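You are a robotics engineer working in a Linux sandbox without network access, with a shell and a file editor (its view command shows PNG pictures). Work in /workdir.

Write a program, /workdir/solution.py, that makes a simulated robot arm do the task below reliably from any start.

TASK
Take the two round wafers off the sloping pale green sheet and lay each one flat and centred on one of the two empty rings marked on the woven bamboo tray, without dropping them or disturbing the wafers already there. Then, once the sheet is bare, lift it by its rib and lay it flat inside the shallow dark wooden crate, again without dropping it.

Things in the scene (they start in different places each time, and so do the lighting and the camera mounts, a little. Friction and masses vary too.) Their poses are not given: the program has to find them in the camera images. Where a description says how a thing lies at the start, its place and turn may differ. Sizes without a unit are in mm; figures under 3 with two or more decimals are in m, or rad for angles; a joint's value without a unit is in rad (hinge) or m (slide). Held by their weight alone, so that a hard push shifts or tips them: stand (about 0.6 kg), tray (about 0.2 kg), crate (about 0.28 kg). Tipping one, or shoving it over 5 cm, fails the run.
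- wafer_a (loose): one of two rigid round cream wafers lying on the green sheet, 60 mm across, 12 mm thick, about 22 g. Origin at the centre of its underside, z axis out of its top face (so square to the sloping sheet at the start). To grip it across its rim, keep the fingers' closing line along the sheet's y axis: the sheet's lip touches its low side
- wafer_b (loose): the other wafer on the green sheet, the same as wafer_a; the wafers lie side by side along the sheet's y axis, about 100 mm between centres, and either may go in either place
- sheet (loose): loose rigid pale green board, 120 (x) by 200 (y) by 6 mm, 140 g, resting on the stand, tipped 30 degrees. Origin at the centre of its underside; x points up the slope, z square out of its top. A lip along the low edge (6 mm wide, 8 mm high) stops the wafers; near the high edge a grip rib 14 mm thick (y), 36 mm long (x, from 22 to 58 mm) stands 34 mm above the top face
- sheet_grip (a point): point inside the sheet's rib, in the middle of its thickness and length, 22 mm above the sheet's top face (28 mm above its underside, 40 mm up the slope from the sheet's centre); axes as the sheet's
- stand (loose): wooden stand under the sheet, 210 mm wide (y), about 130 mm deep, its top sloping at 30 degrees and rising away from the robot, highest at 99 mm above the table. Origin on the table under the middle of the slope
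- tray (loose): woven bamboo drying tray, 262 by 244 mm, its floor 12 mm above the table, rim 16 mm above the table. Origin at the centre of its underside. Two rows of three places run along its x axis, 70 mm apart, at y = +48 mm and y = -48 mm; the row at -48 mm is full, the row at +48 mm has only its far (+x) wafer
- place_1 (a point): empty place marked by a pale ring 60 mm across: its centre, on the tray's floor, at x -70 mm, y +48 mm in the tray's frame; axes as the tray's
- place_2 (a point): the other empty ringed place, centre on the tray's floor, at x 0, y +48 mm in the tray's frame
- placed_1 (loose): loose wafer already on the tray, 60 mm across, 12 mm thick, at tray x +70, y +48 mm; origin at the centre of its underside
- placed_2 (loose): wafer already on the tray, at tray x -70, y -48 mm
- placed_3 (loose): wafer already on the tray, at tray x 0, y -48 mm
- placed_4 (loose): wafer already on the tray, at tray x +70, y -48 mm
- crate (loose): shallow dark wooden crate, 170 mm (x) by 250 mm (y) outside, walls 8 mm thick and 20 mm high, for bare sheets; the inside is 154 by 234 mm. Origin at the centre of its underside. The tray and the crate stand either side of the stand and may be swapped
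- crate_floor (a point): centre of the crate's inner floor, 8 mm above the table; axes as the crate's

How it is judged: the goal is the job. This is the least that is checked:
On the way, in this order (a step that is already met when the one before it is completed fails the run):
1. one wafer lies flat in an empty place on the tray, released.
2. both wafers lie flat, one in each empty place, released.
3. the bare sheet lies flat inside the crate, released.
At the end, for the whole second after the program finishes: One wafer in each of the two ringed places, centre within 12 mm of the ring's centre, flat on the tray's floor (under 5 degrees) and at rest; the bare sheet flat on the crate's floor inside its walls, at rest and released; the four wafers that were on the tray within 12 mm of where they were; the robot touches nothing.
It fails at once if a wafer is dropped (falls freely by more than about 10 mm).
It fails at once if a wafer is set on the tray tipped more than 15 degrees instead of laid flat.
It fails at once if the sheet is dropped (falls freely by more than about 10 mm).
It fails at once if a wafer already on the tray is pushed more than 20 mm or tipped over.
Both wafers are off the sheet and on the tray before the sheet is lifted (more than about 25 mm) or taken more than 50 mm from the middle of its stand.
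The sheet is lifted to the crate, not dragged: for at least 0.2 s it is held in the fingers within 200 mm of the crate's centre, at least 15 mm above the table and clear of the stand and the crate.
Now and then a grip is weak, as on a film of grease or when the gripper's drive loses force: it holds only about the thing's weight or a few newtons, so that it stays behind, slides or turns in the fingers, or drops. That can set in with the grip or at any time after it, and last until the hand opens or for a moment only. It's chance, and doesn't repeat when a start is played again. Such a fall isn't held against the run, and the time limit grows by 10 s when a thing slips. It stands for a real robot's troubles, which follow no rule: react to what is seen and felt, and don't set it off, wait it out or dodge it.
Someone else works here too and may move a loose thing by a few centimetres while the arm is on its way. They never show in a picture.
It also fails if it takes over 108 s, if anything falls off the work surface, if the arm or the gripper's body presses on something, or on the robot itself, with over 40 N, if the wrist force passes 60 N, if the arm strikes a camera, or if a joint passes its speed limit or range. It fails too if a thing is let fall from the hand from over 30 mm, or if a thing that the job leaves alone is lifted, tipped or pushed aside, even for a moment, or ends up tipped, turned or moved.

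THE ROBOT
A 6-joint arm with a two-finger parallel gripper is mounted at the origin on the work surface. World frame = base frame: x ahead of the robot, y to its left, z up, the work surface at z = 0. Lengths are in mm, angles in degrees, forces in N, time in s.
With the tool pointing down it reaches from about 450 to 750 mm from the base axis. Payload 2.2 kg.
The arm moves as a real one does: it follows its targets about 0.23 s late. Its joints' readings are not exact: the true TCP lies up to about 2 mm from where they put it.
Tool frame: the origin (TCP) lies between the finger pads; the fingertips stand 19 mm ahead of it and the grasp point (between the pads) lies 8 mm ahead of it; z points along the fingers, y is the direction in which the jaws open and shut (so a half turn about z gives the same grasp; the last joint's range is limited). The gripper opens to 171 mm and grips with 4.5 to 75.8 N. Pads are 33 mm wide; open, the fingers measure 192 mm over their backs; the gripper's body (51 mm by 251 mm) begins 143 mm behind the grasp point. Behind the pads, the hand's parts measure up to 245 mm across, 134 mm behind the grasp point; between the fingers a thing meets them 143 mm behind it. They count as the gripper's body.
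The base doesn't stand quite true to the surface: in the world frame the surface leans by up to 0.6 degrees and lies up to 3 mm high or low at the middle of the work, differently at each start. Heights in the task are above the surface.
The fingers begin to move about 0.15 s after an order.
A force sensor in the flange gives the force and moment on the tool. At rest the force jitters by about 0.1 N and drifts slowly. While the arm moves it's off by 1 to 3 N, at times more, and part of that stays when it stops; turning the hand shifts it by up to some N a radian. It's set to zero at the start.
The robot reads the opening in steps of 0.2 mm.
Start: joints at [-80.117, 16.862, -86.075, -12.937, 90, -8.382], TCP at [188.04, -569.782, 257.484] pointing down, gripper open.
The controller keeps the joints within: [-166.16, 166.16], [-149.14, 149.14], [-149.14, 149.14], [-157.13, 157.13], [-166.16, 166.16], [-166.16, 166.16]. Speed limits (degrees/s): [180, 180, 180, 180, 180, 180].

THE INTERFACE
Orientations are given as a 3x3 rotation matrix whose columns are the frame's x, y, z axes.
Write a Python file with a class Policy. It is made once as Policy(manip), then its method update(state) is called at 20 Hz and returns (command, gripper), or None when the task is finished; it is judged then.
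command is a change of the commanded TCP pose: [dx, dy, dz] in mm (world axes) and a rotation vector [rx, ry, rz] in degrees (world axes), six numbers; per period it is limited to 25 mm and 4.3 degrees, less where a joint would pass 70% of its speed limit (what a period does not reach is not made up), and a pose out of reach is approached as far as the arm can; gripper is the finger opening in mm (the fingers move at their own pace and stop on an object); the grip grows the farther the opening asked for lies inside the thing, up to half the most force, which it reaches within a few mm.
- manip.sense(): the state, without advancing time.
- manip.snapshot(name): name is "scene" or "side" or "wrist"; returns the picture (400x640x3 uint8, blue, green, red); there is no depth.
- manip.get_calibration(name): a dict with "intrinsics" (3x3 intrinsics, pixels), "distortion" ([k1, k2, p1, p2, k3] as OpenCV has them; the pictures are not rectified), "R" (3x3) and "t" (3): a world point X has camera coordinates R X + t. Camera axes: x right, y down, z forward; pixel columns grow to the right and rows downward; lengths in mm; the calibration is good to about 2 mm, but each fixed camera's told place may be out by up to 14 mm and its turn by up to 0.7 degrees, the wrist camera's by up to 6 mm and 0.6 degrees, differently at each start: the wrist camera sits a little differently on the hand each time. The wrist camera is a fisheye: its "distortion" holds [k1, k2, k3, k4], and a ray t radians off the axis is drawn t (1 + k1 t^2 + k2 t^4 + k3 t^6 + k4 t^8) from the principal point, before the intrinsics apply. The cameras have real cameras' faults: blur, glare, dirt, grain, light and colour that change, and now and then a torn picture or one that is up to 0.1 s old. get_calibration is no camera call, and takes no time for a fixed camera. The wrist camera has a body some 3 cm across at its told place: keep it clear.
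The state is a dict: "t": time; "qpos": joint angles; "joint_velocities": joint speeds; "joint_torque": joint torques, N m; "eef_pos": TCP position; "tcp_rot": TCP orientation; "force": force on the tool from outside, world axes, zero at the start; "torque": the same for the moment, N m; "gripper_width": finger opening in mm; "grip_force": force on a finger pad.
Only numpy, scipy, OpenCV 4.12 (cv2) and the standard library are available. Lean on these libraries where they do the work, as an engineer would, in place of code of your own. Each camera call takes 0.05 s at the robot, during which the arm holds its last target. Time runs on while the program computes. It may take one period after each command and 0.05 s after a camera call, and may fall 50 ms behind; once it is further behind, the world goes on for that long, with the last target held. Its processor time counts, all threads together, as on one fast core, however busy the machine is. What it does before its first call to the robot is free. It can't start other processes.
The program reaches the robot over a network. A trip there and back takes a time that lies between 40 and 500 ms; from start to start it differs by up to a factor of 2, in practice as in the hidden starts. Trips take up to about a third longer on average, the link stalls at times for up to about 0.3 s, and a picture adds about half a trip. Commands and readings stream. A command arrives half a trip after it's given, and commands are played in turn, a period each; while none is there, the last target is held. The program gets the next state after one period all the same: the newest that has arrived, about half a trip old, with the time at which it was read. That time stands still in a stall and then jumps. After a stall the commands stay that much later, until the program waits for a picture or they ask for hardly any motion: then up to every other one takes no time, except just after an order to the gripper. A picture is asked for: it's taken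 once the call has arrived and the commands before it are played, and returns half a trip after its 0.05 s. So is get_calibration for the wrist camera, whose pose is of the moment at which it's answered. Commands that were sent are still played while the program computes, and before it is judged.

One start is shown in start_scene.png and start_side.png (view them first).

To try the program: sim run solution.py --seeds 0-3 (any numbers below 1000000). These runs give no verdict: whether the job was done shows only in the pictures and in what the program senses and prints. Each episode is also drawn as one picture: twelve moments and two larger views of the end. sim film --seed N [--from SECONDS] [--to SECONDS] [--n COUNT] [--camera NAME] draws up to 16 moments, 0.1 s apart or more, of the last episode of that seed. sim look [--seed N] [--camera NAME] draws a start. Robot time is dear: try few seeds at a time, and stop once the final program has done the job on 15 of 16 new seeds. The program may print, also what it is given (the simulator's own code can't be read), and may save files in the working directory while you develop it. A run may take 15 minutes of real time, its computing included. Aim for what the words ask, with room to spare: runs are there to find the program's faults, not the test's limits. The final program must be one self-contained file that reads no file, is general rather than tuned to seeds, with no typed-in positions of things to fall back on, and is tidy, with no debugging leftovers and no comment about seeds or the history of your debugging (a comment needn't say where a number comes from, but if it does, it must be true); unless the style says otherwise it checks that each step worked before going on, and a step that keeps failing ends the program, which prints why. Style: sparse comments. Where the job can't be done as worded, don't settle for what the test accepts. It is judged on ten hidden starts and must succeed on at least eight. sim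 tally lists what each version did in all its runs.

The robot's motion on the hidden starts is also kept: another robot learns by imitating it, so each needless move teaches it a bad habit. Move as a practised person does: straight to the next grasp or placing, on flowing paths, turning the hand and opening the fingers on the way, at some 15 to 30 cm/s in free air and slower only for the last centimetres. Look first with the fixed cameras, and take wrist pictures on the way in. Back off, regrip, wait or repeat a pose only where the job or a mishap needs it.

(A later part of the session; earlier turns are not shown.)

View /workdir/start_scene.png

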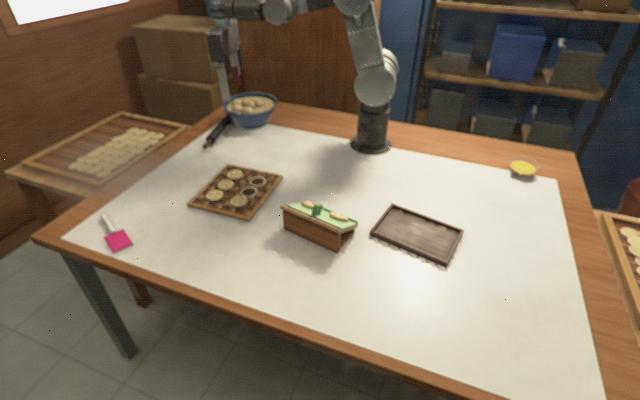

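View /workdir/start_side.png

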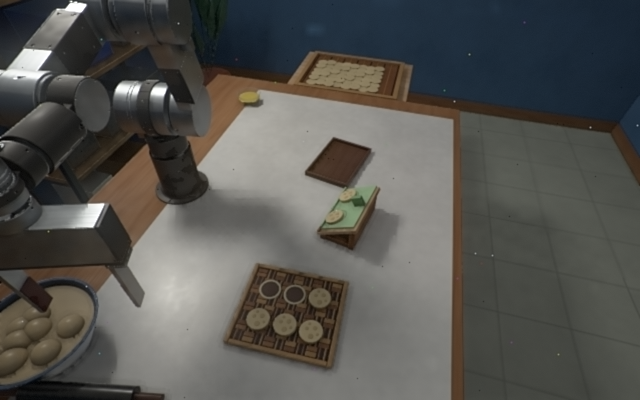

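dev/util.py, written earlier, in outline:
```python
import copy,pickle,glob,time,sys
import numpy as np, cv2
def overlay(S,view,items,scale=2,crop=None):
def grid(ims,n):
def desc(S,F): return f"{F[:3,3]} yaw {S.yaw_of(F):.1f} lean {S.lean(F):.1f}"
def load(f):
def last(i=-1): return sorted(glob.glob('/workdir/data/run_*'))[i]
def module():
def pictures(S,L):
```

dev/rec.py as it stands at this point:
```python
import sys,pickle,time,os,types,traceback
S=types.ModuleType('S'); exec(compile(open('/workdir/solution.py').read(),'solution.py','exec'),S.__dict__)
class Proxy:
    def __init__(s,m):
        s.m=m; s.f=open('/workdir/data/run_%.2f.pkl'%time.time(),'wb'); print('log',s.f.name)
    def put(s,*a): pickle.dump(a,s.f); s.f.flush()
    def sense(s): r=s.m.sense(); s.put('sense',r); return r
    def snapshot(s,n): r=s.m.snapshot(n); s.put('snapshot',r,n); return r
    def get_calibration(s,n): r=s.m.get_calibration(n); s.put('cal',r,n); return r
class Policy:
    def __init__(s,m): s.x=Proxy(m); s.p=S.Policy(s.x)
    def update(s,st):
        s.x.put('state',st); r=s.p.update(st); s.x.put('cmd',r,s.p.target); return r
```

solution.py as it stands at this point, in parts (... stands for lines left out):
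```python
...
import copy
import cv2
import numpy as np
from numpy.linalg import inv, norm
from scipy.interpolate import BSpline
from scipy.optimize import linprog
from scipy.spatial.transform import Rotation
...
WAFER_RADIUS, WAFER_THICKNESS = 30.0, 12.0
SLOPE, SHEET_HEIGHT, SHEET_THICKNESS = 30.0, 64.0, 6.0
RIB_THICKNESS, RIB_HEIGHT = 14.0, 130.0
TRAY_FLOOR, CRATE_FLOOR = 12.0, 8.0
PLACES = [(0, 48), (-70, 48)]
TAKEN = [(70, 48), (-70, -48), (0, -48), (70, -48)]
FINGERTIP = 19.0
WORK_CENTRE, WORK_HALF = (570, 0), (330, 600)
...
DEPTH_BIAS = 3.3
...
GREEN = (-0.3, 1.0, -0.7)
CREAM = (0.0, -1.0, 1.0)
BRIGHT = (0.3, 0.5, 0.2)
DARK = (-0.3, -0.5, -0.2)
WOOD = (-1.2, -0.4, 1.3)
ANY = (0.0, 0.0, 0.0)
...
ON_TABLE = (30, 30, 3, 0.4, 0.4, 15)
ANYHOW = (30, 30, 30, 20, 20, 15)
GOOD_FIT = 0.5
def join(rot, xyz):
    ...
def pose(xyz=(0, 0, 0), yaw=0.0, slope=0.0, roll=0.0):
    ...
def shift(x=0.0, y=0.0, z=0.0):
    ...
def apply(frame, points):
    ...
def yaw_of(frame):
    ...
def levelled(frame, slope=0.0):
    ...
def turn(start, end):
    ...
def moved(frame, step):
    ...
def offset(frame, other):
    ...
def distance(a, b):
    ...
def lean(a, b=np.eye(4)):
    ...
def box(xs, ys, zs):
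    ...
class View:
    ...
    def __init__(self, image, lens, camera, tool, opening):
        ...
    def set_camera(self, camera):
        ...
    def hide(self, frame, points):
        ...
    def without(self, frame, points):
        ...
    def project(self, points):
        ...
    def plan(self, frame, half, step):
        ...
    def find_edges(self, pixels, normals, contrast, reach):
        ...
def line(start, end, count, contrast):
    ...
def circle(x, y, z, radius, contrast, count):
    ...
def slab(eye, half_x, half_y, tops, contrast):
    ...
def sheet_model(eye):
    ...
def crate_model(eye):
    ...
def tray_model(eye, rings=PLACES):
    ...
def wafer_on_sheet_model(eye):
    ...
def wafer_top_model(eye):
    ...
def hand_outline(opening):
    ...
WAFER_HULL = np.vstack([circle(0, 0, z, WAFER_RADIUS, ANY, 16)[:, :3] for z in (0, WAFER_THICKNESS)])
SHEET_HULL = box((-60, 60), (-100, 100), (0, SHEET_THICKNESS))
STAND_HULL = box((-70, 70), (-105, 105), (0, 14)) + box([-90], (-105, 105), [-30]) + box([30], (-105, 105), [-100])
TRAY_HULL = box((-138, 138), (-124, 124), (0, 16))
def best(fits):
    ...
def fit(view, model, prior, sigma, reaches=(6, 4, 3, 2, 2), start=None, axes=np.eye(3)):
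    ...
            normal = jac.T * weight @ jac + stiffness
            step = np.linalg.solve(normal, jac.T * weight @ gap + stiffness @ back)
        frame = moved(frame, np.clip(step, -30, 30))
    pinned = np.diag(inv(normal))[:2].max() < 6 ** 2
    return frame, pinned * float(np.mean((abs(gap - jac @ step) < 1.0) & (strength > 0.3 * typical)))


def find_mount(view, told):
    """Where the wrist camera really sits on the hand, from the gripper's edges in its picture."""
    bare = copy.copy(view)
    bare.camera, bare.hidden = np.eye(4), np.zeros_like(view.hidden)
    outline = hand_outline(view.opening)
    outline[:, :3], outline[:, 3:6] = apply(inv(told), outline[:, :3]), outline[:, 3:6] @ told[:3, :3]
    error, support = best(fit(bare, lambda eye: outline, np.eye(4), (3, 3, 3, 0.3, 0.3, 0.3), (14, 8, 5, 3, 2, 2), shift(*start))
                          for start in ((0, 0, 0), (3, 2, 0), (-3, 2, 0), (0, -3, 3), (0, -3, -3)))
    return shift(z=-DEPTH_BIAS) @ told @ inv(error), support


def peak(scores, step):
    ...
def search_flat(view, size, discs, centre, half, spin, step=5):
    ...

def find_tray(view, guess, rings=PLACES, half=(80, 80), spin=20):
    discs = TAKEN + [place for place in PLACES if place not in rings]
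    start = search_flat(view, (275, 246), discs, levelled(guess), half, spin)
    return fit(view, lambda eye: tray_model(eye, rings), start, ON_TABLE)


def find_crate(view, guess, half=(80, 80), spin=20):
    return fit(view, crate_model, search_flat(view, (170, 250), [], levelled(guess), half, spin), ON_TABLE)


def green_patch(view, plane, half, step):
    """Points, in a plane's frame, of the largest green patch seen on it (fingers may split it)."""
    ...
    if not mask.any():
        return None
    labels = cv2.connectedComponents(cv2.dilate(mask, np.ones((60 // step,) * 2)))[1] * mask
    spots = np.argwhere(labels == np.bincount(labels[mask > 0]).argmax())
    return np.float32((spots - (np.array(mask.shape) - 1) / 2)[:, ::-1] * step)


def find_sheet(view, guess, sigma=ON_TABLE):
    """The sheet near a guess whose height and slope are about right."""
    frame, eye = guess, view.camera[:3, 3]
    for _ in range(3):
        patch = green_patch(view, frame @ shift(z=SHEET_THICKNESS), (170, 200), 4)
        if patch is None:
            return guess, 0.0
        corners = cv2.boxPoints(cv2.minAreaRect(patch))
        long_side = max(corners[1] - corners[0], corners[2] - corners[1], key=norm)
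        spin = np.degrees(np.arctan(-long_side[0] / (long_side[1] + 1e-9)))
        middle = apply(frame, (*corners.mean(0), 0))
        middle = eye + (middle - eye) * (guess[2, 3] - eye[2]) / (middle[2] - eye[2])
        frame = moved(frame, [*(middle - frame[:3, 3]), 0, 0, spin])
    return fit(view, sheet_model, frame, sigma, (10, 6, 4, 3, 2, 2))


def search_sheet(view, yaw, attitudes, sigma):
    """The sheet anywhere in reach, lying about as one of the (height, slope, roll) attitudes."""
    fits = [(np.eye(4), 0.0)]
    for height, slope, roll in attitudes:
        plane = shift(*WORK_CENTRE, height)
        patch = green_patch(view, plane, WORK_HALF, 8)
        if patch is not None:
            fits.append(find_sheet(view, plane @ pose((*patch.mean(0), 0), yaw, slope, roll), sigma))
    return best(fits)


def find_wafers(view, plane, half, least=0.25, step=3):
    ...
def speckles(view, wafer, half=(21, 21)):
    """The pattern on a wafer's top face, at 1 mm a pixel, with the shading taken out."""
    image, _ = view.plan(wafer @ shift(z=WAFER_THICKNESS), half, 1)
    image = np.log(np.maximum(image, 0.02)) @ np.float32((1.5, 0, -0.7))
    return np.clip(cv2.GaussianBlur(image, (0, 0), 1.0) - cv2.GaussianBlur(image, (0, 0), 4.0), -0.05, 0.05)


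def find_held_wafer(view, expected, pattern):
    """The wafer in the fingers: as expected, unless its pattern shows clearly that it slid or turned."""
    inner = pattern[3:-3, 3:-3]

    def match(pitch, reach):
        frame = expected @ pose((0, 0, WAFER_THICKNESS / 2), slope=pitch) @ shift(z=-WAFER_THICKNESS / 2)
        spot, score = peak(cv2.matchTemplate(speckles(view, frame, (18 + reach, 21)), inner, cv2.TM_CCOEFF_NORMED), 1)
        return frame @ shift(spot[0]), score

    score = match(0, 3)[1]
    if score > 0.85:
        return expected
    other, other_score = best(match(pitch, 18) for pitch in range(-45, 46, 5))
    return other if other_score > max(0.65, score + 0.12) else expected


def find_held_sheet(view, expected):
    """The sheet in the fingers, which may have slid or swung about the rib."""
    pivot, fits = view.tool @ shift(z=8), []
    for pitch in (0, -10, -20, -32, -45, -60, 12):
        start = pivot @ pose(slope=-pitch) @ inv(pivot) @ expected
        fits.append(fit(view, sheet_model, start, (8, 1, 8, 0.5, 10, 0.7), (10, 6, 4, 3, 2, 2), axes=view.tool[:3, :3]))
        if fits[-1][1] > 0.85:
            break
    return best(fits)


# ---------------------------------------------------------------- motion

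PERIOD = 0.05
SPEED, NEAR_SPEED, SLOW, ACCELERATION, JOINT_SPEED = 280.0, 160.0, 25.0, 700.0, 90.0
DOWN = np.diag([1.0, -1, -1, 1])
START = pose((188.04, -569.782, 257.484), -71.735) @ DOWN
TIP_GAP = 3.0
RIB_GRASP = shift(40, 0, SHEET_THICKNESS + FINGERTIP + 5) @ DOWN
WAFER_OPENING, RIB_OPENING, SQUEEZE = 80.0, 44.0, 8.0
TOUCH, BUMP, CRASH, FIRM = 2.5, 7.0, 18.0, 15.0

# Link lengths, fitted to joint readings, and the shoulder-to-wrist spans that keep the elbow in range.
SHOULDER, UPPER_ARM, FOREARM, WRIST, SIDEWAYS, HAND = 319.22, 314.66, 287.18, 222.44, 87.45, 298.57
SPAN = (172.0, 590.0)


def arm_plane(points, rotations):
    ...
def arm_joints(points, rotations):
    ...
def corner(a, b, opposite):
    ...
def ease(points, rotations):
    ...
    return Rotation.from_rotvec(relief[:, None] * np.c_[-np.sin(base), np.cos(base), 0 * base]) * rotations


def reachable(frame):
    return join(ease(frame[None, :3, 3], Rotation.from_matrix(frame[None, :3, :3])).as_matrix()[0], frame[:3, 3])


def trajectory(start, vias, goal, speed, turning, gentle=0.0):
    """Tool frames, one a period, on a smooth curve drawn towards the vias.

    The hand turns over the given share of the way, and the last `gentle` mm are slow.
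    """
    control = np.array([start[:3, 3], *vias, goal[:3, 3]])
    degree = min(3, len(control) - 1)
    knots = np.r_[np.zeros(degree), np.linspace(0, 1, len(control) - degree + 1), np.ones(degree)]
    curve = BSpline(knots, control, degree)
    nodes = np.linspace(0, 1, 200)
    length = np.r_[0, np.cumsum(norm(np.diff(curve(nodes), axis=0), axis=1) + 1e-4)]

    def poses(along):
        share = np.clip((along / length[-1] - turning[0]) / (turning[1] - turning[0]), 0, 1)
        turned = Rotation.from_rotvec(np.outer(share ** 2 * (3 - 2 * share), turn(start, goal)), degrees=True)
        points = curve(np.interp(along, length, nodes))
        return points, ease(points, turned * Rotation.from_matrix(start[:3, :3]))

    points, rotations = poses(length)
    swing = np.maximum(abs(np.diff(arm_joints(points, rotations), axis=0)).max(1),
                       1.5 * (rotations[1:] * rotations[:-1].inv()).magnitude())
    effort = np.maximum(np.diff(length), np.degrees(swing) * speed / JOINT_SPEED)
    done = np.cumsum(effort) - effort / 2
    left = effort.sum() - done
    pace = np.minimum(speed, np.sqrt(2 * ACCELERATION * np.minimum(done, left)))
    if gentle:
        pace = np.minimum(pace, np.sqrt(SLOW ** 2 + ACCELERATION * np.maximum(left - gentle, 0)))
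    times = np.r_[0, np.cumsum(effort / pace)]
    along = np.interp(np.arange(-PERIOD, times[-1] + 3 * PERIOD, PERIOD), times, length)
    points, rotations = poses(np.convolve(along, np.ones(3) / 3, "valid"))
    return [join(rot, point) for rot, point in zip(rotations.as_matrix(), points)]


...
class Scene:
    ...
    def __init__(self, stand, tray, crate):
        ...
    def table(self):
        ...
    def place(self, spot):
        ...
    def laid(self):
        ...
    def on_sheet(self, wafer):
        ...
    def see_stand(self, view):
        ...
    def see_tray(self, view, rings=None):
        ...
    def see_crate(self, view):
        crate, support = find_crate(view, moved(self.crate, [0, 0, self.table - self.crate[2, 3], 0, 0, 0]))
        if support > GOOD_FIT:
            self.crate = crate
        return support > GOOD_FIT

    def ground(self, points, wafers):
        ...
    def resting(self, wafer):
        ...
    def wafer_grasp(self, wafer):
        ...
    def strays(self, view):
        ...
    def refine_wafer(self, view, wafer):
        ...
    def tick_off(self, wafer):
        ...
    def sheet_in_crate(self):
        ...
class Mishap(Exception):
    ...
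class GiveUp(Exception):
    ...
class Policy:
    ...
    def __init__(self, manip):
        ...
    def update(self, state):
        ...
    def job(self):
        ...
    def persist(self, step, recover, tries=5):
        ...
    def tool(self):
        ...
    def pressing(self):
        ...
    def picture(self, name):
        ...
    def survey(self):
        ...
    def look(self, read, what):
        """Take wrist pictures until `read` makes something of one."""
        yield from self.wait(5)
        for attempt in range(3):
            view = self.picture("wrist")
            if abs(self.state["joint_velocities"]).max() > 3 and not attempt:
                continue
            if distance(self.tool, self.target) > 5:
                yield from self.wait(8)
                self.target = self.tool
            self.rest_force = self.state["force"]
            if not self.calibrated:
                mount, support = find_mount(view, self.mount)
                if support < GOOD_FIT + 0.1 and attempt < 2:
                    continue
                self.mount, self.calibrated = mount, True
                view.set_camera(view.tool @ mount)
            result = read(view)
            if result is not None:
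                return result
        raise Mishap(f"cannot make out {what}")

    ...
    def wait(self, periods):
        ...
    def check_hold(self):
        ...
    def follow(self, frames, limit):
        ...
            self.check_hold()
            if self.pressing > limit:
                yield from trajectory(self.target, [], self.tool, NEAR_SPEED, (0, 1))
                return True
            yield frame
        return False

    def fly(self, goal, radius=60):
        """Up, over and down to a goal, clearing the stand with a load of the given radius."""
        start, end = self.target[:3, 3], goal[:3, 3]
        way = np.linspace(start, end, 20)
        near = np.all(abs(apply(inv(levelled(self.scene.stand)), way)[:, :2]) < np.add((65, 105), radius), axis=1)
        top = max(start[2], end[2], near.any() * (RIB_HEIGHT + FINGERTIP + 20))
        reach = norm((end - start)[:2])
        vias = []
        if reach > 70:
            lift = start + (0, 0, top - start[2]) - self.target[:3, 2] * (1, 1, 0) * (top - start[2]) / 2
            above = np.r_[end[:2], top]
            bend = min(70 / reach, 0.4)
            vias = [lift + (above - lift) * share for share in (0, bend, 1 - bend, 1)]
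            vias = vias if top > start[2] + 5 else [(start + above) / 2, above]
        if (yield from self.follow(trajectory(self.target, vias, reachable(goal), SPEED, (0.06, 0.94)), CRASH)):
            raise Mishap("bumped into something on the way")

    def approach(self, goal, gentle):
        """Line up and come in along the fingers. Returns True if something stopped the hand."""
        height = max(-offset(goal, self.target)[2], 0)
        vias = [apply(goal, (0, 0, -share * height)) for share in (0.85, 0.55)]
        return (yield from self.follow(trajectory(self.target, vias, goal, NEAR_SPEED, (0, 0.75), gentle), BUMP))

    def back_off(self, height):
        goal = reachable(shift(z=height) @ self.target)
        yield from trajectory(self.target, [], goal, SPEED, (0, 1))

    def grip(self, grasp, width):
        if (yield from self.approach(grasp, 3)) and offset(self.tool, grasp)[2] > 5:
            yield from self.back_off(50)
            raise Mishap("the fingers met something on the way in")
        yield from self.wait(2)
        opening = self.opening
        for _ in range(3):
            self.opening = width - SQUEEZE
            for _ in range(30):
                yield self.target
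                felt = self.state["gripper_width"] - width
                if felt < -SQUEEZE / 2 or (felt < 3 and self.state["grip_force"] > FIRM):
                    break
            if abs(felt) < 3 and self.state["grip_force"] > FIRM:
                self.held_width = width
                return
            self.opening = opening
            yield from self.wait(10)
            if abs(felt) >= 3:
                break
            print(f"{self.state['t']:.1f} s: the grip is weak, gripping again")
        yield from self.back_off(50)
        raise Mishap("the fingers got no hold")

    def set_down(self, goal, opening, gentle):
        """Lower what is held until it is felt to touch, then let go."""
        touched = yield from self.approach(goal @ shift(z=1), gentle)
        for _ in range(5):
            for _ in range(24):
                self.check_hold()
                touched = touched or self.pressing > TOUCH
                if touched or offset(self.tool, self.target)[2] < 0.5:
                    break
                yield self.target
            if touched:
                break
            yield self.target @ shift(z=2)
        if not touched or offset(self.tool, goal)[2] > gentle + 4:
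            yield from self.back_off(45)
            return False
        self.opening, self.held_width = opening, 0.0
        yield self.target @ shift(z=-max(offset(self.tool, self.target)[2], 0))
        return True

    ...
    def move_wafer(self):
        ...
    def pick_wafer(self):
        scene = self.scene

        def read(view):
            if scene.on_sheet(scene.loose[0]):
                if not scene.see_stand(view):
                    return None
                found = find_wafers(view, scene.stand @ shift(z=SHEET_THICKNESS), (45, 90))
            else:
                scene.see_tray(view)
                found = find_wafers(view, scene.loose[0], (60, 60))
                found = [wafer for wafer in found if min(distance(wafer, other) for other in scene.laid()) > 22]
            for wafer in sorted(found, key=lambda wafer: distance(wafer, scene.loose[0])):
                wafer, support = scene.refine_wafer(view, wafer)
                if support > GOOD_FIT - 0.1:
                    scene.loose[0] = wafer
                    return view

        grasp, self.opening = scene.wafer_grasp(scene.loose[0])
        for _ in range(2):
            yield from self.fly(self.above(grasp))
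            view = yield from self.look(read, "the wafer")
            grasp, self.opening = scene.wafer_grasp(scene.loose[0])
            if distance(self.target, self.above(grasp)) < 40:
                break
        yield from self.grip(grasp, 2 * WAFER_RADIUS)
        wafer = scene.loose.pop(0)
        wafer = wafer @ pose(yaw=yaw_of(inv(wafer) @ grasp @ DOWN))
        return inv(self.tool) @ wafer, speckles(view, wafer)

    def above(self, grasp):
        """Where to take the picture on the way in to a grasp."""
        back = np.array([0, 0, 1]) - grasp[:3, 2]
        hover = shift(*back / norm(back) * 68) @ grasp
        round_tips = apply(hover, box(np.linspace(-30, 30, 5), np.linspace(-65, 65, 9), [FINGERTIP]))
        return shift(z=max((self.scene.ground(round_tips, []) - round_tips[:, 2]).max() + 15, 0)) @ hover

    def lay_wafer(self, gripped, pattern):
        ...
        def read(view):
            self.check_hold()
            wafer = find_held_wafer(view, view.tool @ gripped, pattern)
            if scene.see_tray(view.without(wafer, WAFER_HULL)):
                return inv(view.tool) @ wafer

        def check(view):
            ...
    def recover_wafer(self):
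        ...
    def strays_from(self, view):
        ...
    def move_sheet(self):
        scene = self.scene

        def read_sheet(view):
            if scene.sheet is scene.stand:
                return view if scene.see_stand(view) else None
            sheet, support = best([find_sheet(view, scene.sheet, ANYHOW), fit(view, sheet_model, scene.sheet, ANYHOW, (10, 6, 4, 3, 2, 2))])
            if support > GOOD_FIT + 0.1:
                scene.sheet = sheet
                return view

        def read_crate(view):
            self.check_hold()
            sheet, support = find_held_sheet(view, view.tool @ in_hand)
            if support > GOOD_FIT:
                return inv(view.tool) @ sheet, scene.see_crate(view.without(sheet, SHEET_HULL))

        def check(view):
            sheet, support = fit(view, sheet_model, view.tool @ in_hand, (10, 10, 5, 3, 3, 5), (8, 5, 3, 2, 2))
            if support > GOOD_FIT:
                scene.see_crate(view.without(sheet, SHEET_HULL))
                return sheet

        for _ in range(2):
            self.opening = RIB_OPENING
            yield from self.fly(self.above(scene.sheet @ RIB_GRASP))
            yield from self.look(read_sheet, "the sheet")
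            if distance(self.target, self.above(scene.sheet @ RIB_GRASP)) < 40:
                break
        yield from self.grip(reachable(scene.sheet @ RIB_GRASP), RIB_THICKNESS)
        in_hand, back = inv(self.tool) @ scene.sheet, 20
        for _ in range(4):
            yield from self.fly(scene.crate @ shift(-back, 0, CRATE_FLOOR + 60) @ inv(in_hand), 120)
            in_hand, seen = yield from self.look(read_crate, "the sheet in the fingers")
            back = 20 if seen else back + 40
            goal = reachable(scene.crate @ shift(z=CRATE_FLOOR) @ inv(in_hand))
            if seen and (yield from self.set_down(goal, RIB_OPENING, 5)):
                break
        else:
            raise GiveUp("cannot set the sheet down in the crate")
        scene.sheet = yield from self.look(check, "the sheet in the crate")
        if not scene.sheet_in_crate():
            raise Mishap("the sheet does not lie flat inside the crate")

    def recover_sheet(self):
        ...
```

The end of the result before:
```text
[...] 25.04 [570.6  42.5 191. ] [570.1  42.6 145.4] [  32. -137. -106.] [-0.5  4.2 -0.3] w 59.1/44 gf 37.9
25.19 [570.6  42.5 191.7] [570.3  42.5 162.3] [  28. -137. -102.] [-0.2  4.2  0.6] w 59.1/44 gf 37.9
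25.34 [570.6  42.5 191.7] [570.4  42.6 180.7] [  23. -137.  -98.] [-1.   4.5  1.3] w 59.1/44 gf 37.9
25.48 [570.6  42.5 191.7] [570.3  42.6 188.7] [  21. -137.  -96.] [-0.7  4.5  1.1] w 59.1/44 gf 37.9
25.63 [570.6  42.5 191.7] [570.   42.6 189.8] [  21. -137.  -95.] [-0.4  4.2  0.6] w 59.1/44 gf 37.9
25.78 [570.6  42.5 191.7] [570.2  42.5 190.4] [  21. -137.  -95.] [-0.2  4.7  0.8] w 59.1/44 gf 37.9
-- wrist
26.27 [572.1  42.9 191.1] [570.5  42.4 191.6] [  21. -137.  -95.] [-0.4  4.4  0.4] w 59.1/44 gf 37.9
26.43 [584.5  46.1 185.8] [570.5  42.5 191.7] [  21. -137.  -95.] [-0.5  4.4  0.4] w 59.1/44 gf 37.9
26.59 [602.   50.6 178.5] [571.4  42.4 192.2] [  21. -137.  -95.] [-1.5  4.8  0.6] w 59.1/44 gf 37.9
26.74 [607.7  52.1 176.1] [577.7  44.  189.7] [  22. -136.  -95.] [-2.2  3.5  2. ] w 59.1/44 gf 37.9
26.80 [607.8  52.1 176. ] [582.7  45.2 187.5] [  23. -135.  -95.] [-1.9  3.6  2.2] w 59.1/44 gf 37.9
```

```bash
cd /workdir; python3 - <<'E'
s=open('solution.py').read()
def R(a,b,n=1):
    global s
    assert s.count(a)>=1,a
    s=s.replace(a,b)
R("280.0, 160.0, 25.0","280.0, 120.0, 25.0")
R("TOUCH, BUMP, CRASH, FIRM = 2.5, 7.0, 18.0, 15.0","TOUCH, BUMP, CRASH, FIRM = 2.2, 6.0, 18.0, 15.0")
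R('''    def fly(self, goal, radius=60):
        """Up, over and down to a goal, clearing the stand with a load of the given radius."""
''','''    def fly(self, goal, opening=None, radius=60):
        """Up, over and down to a goal, clearing the stand; the fingers are set once they are in free air."""
''')
R('''        if (yield from self.follow(trajectory(self.target, vias, reachable(goal), SPEED, (0.06, 0.94)), CRASH)):
            raise Mishap("bumped into something on the way")
''','''        for frame in trajectory(self.target, vias, reachable(goal), SPEED, (0.06, 0.94)):
            if opening and self.tool[2, 3] > min(top - 30, 100):
                self.opening = opening
            if (yield from self.follow([frame], CRASH)):
                raise Mishap("bumped into something on the way")
''')
R('''        """Line up and come in along the fingers. Returns True if something stopped the hand."""
        height = max(-offset(goal, self.target)[2], 0)
        vias = [apply(goal, (0, 0, -share * height)) for share in (0.85, 0.55)]
''','''        """Line up and come in. Returns True if something stopped the hand."""
        out = way_out(goal)
        height = max((self.target - goal)[:3, 3] @ out, 0)
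        vias = [goal[:3, 3] + share * height * out for share in (0.85, 0.55)]
''')
R('''def trajectory(''','''def way_out(tool):
    """Direction in which to leave a pose: halfway between straight up and back along the fingers."""
    direction = np.array([0, 0, 1]) - tool[:3, 2]
    return direction / norm(direction)


def trajectory(''')
R('''        back = np.array([0, 0, 1]) - grasp[:3, 2]
        hover = shift(*back / norm(back) * 68) @ grasp
''','''        hover = shift(*way_out(grasp) * 68) @ grasp
''')
R('''            lift = start + (0, 0, top - start[2]) - self.target[:3, 2] * (1, 1, 0) * (top - start[2]) / 2
''','''            out = way_out(self.target)
            lift = start + out * (top - start[2]) / out[2]
''')
R('''    def grip(self, grasp, width):
''','''    def grip(self, grasp, width):
        if self.state["grip_force"] > FIRM:
            raise GiveUp("something is caught between the fingers")
''')
R("self.approach(goal @ shift(z=1), gentle)","self.approach(goal @ shift(z=1.8), gentle)")
R("yield self.target @ shift(z=2)","yield self.target @ shift(z=1.5)")
R("offset(self.tool, self.target)[2] < 0.5","offset(self.tool, self.target)[2] < 0.7")
R('''        grasp, self.opening = scene.wafer_grasp(scene.loose[0])
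        for _ in range(2):
            yield from self.fly(self.above(grasp))''','''        grasp, _ = scene.wafer_grasp(scene.loose[0])
        for _ in range(2):
            yield from self.fly(self.above(grasp), WAFER_OPENING)''')
R('''            self.opening = RIB_OPENING
            yield from self.fly(self.above(scene.sheet @ RIB_GRASP))''','''            yield from self.fly(self.above(scene.sheet @ RIB_GRASP), RIB_OPENING)''')
R("@ inv(in_hand), 120)","@ inv(in_hand), radius=120)")
open('solution.py','w').write(s)
E
cat > dev/replay.py <<'E'
import sys; sys.path.insert(0,'dev')
from util import *
def replay(f,verbose=True,draw=None):
    S=module(); L=load(f); shots=[]; log=[]
    class M:
        i=0; st=L[0][1]; cal={e[2]:e[1] for e in L if e[0]=='cal'}
        def sense(s): return s.st
        def get_calibration(s,n): return s.cal[n]
        def snapshot(s,n):
            while not(L[s.i][0]=='snapshot' and L[s.i][2]==n): s.i+=1
            im=L[s.i][1]; s.i+=1; s.st=L[s.i][1]; log.append(('pic',n,s.st['t'],abs(s.st['joint_velocities']).max())); return im
        def step(s):
            while s.i<len(L)-1 and L[s.i+1][0]!='snapshot':
                s.i+=1
                if L[s.i][0]=='state': s.st=L[s.i][1]; break
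            return s.st
    def wrap(name,model):
        g=getattr(S,name)
        def h(view,*a,**k):
            t=time.time(); r=g(view,*a,**k); F,sp=r if isinstance(r,tuple) else (r,-1)
            if name=='find_mount': log.append((name,(F@S.inv(a[0]))[:3,3]+(F@S.inv(a[0]))[:3,2]*60-[0,0,60],sp))
            else:
                log.append((name,F,sp,time.time()-t))
                if not shots or shots[-1][0].image is not view.image: shots.append((view,[]))
                shots[-1][1].append((model,F))
            return r
        setattr(S,name,h)
    for n,m in(('find_sheet',S.sheet_model),('find_tray',S.tray_model),('find_crate',S.crate_model),('find_mount',None),('find_held_sheet',S.sheet_model),('find_held_wafer',S.wafer_top_model)): wrap(n,m)
    g=S.Scene.refine_wafer
    def rw(s,v,w):
        F,sp=g(s,v,w); ref=s.stand if s.on_sheet(F) else s.tray; log.append(('wafer',S.inv(ref)@F,sp,0))
        if not shots or shots[-1][0].image is not v.image: shots.append((v,[]))
        shots[-1][1].append((S.wafer_top_model,F)); return F,sp
    S.Scene.refine_wafer=rw
    g2=S.Scene.sheet_in_crate
    def sic(s): log.append(('in crate',S.inv(s.crate)@s.sheet,-1,0)); return g2(s)
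    S.Scene.sheet_in_crate=sic
    S.print=lambda *a: log.append(('say',*a))
    m=M(); p=S.Policy(m)
    try:
        for _ in range(4000):
            if p.update(m.step()) is None: break
    except IndexError: log.append(('say','(log ran out)'))
    if verbose:
        for e in log:
            if e[0]=='pic': print('%s %.1f qd %.1f'%e[1:])
            elif e[0]=='say': print('  >>',*e[1:])
            elif e[0]=='find_mount': print('    mount',e[1],round(e[2],2))
            else: print('    %-16s'%e[0],desc(S,e[1]),'s %.2f %dms'%(e[2],e[3]*1000))
    if draw: cv2.imwrite(draw,grid([overlay(S,v,it,1.5,(130,90,510,330)) for v,it in shots],3))
    return S,log,shots
if __name__=='__main__':
    f=sys.argv[1]; replay(last(int(f)) if len(f)<5 else f,True,'dev/a.png')
E
python3 dev/replay.py data/run_1799221082.31.pkl
```

View /workdir/dev/a.png

```text
side 0.4 qd 0.1
    find_sheet       [562.92  19.69  64.2 ] yaw 7.7 lean 30.0 s 0.92 14ms
    find_tray        [ 558.33 -295.75   -5.57] yaw -10.0 lean 0.5 s 0.96 48ms
    find_crate       [506.07 337.18  -1.29] yaw 1.4 lean 0.0 s 0.79 27ms
wrist 3.9 qd 2.7
    mount [-1.38 -0.07  0.28] 0.86
    find_sheet       [555.81  25.31  62.5 ] yaw 7.3 lean 30.0 s 1.00 11ms
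    wafer            [-24.97 -56.62   5.99] yaw 0.0 lean 0.0 s 0.90 0ms
wrist 8.3 qd 1.2
    find_held_wafer  [ 566.51 -247.9    58.32] yaw -10.0 lean 0.0 s -1.00 56ms
    find_tray        [ 551.58 -297.79   -1.97] yaw -10.2 lean 0.3 s 0.90 62ms
wrist 10.8 qd 0.7
    find_tray        [ 550.94 -296.72   -0.31] yaw -10.1 lean 0.4 s 0.88 61ms
    wafer            [ 4.09 46.22 12.03] yaw -0.0 lean 0.0 s 0.96 0ms
wrist 13.4 qd 3.7
wrist 13.8 qd 0.5
    find_sheet       [554.59  25.35  63.01] yaw 7.4 lean 30.1 s 1.00 12ms
    wafer            [-25.04  49.73   5.99] yaw 0.0 lean 0.0 s 0.77 0ms
wrist 18.4 qd 2.7
    find_held_wafer  [ 488.81 -235.15   56.97] yaw -10.1 lean 0.2 s -1.00 54ms
    find_tray        [ 552.14 -299.43   -2.45] yaw -10.1 lean 0.6 s 0.89 62ms
wrist 20.5 qd 0.5
    find_tray        [ 550.89 -297.54   -0.79] yaw -10.0 lean 0.5 s 0.87 61ms
    wafer            [-65.34  46.11  12.04] yaw -0.0 lean 0.0 s 1.00 0ms
wrist 23.0 qd 0.8
    find_sheet       [554.89  26.83  62.15] yaw 7.3 lean 30.2 s 1.00 11ms
wrist 27.1 qd 0.9
    find_held_sheet  [486.69 336.38  70.94] yaw 1.4 lean 0.4 s 1.00 7ms
    find_crate       [481.04 386.13  -1.29] yaw 0.3 lean 0.2 s 1.00 51ms
wrist 29.3 qd 0.6
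    find_crate       [480.23 386.63  -0.5 ] yaw 0.1 lean 0.2 s 1.00 52ms
    in crate         [2.81 0.21 9.54] yaw 0.1 lean 0.4 s -1.00 0ms
  >> done: both wafers are in their rings and the sheet is in the crate
```

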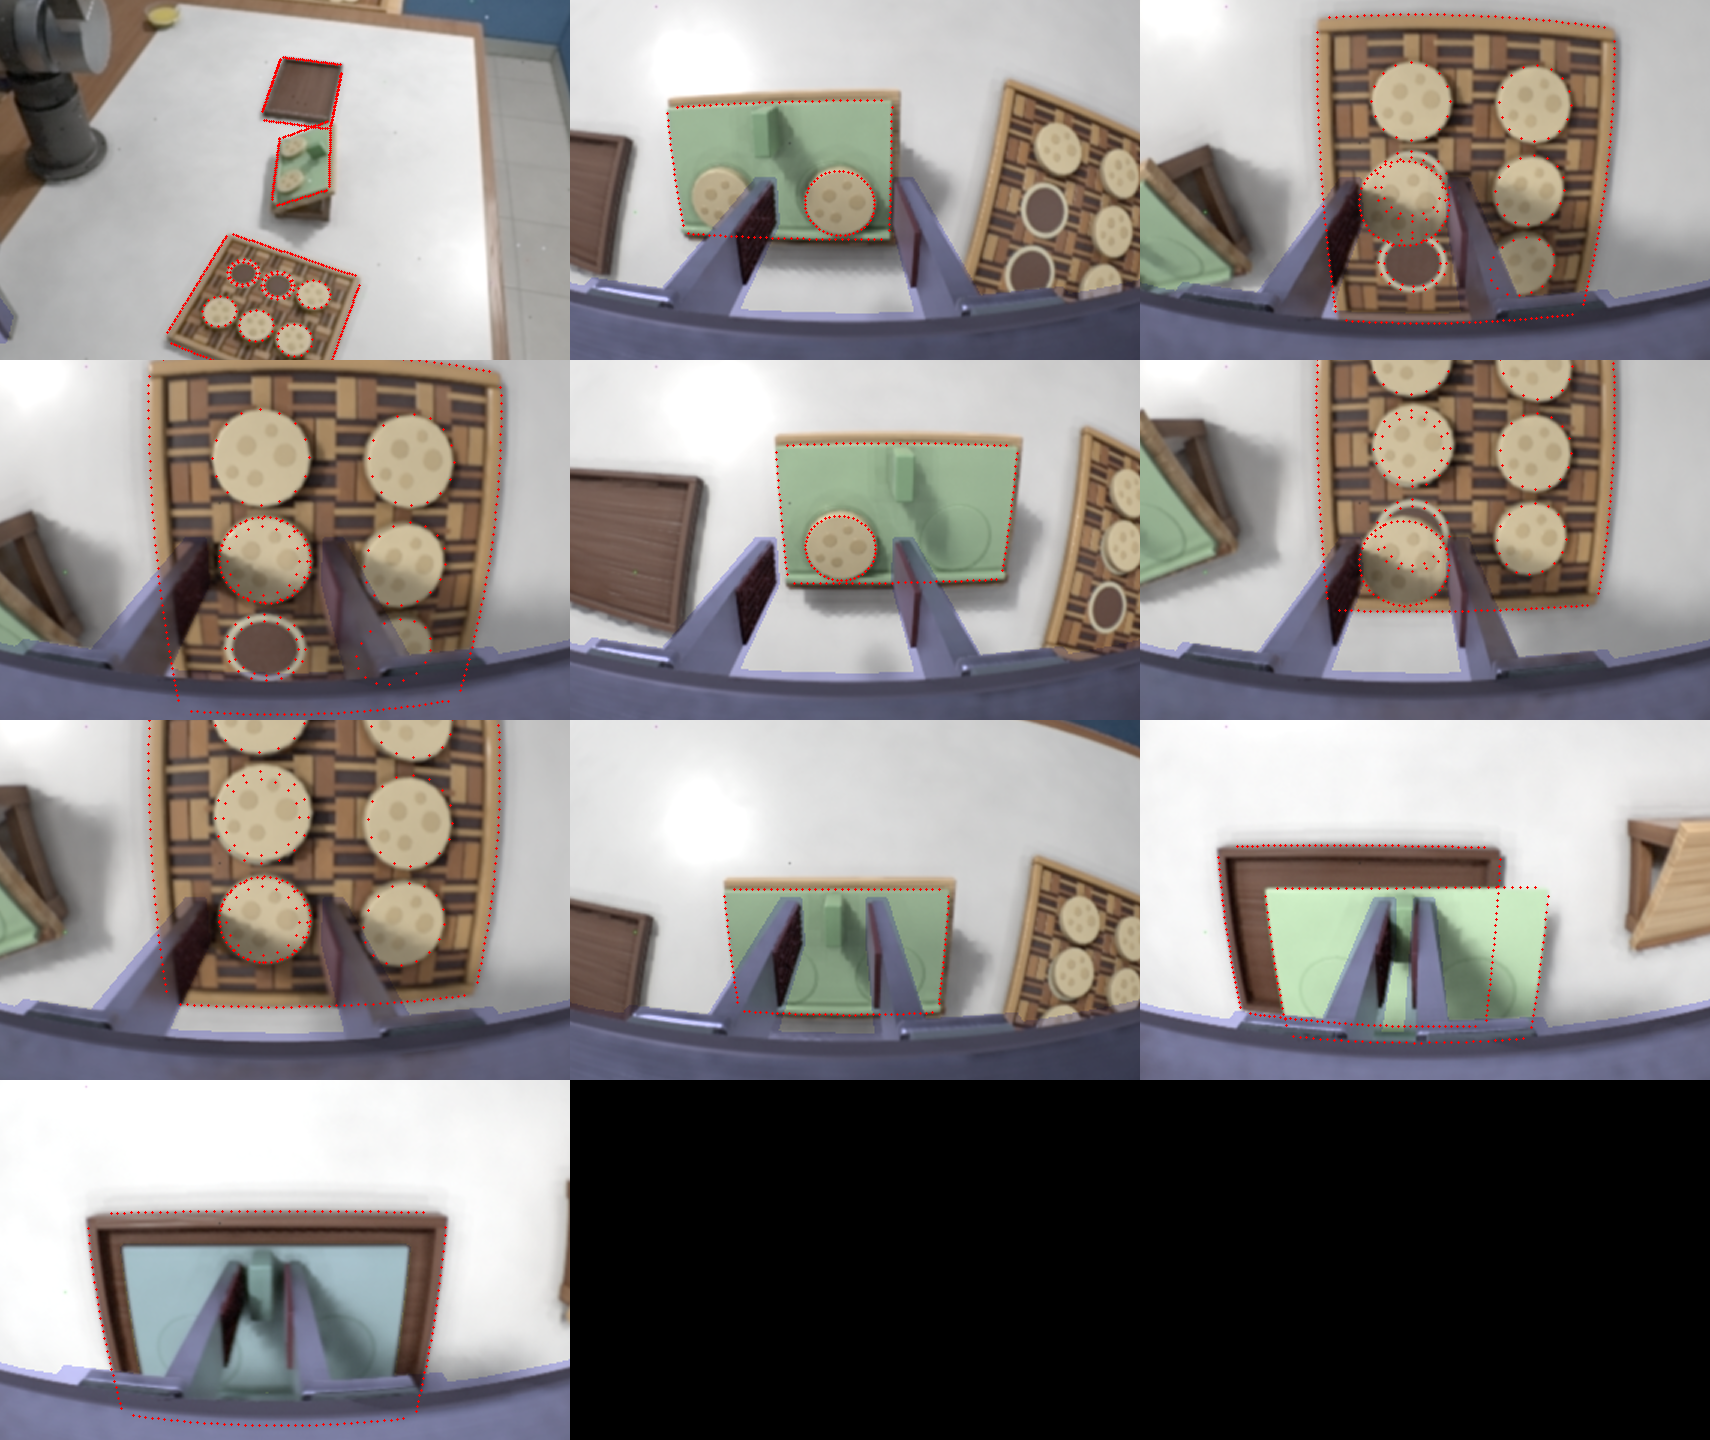

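```bash
cd /workdir; sim run dev/rec.py --seeds 1,2,4,5 2>&1 | tee dev/out.txt; for f in $(grep -o '/workdir/data/run_.*pkl' dev/out.txt); do echo; echo $f; python3 dev/replay.py $f; done
```

```text
seed 1: ran (30.32 s, 0.31 s of it while the program computed)
  peaks (forces smoothed over 0.04 s; joint_speed as a share of its limit): {'wrist_N': 18.26, 'joint_speed': 0.5}
  printed:
    log /workdir/data/run_1799221180.97.pkl
    done: both wafers are in their rings and the sheet is in the crate
seed 2: ran (31.22 s, 0.42 s of it while the program computed)
  peaks (forces smoothed over 0.04 s; joint_speed as a share of its limit): {'wrist_N': 6.87, 'joint_speed': 0.5}; upsets: ['crate was moved 19 mm at 25.9 s']
  printed:
    log /workdir/data/run_1799221180.97.pkl
    done: both wafers are in their rings and the sheet is in the crate
seed 4: ran (32.39 s, 0.29 s of it while the program computed)
  peaks (forces smoothed over 0.04 s; joint_speed as a share of its limit): {'wrist_N': 8.45, 'joint_speed': 0.49}
  printed:
    log /workdir/data/run_1799221181.06.pkl
    done: both wafers are in their rings and the sheet is in the crate
seed 5: ran (32.24 s, 0.46 s of it while the program computed)
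  peaks (forces smoothed over 0.04 s; joint_speed as a share of its limit): {'wrist_N': 10.54, 'joint_speed': 0.43}
  printed:
    log /workdir/data/run_1799221181.06.pkl
    done: both wafers are in their rings and the sheet is in the crate
seed 1 drawn, picture: /workdir/pics/film_11_1.png
seed 2 drawn, picture: /workdir/pics/film_11_2.png
seed 4 drawn, picture: /workdir/pics/film_11_4.png
seed 5 drawn, picture: /workdir/pics/film_11_5.png
4 run

/workdir/data/run_1799221180.97.pkl

/workdir/data/run_1799221180.97.pkl

/workdir/data/run_1799221181.06.pkl

/workdir/data/run_1799221181.06.pkl
Traceback (most recent call last):
  File "/workdir/dev/replay.py", line 53, in <module>
    f=sys.argv[1]; replay(last(int(f)) if len(f)<5 else f,True,'dev/a.png')
                   ~~~~~~^^^^^^^^^^^^^^^^^^^^^^^^^^^^^^^^^^^^^^^^^^^^^^^^^^
  File "/workdir/dev/replay.py", line 4, in replay
    S=module(); L=load(f); shots=[]; log=[]
                  ~~~~^^^
  File "/workdir/dev/util.py", line 19, in load
    try: L.append(pickle.load(h))
                  ~~~~~~~~~~~^^^
_pickle.UnpicklingError: invalid load key, '+'.
Traceback (most recent call last):
  File "/workdir/dev/replay.py", line 53, in <module>
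    f=sys.argv[1]; replay(last(int(f)) if len(f)<5 else f,True,'dev/a.png')
                   ~~~~~~^^^^^^^^^^^^^^^^^^^^^^^^^^^^^^^^^^^^^^^^^^^^^^^^^^
  File "/workdir/dev/replay.py", line 4, in replay
    S=module(); L=load(f); shots=[]; log=[]
                  ~~~~^^^
  File "/workdir/dev/util.py", line 19, in load
    try: L.append(pickle.load(h))
                  ~~~~~~~~~~~^^^
_pickle.UnpicklingError: invalid load key, '+'.
Traceback (most recent call last):
  File "/workdir/dev/replay.py", line 53, in <module>
    f=sys.argv[1]; replay(last(int(f)) if len(f)<5 else f,True,'dev/a.png')
                   ~~~~~~^^^^^^^^^^^^^^^^^^^^^^^^^^^^^^^^^^^^^^^^^^^^^^^^^^
  File "/workdir/dev/replay.py", line 4, in replay
    S=module(); L=load(f); shots=[]; log=[]
                  ~~~~^^^
  File "/workdir/dev/util.py", line 19, in load
    try: L.append(pickle.load(h))
                  ~~~~~~~~~~~^^^
_pickle.UnpicklingError: invalid load key, '\x07'.
Traceback (most recent call last):
  File "/workdir/dev/replay.py", line 53, in <module>
    f=sys.argv[1]; replay(last(int(f)) if len(f)<5 else f,True,'dev/a.png')
                   ~~~~~~^^^^^^^^^^^^^^^^^^^^^^^^^^^^^^^^^^^^^^^^^^^^^^^^^^
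  File "/workdir/dev/replay.py", line 4, in replay
    S=module(); L=load(f); shots=[]; log=[]
                  ~~~~^^^
  File "/workdir/dev/util.py", line 19, in load
    try: L.append(pickle.load(h))
                  ~~~~~~~~~~~^^^
_pickle.UnpicklingError: invalid load key, '\x07'.
```

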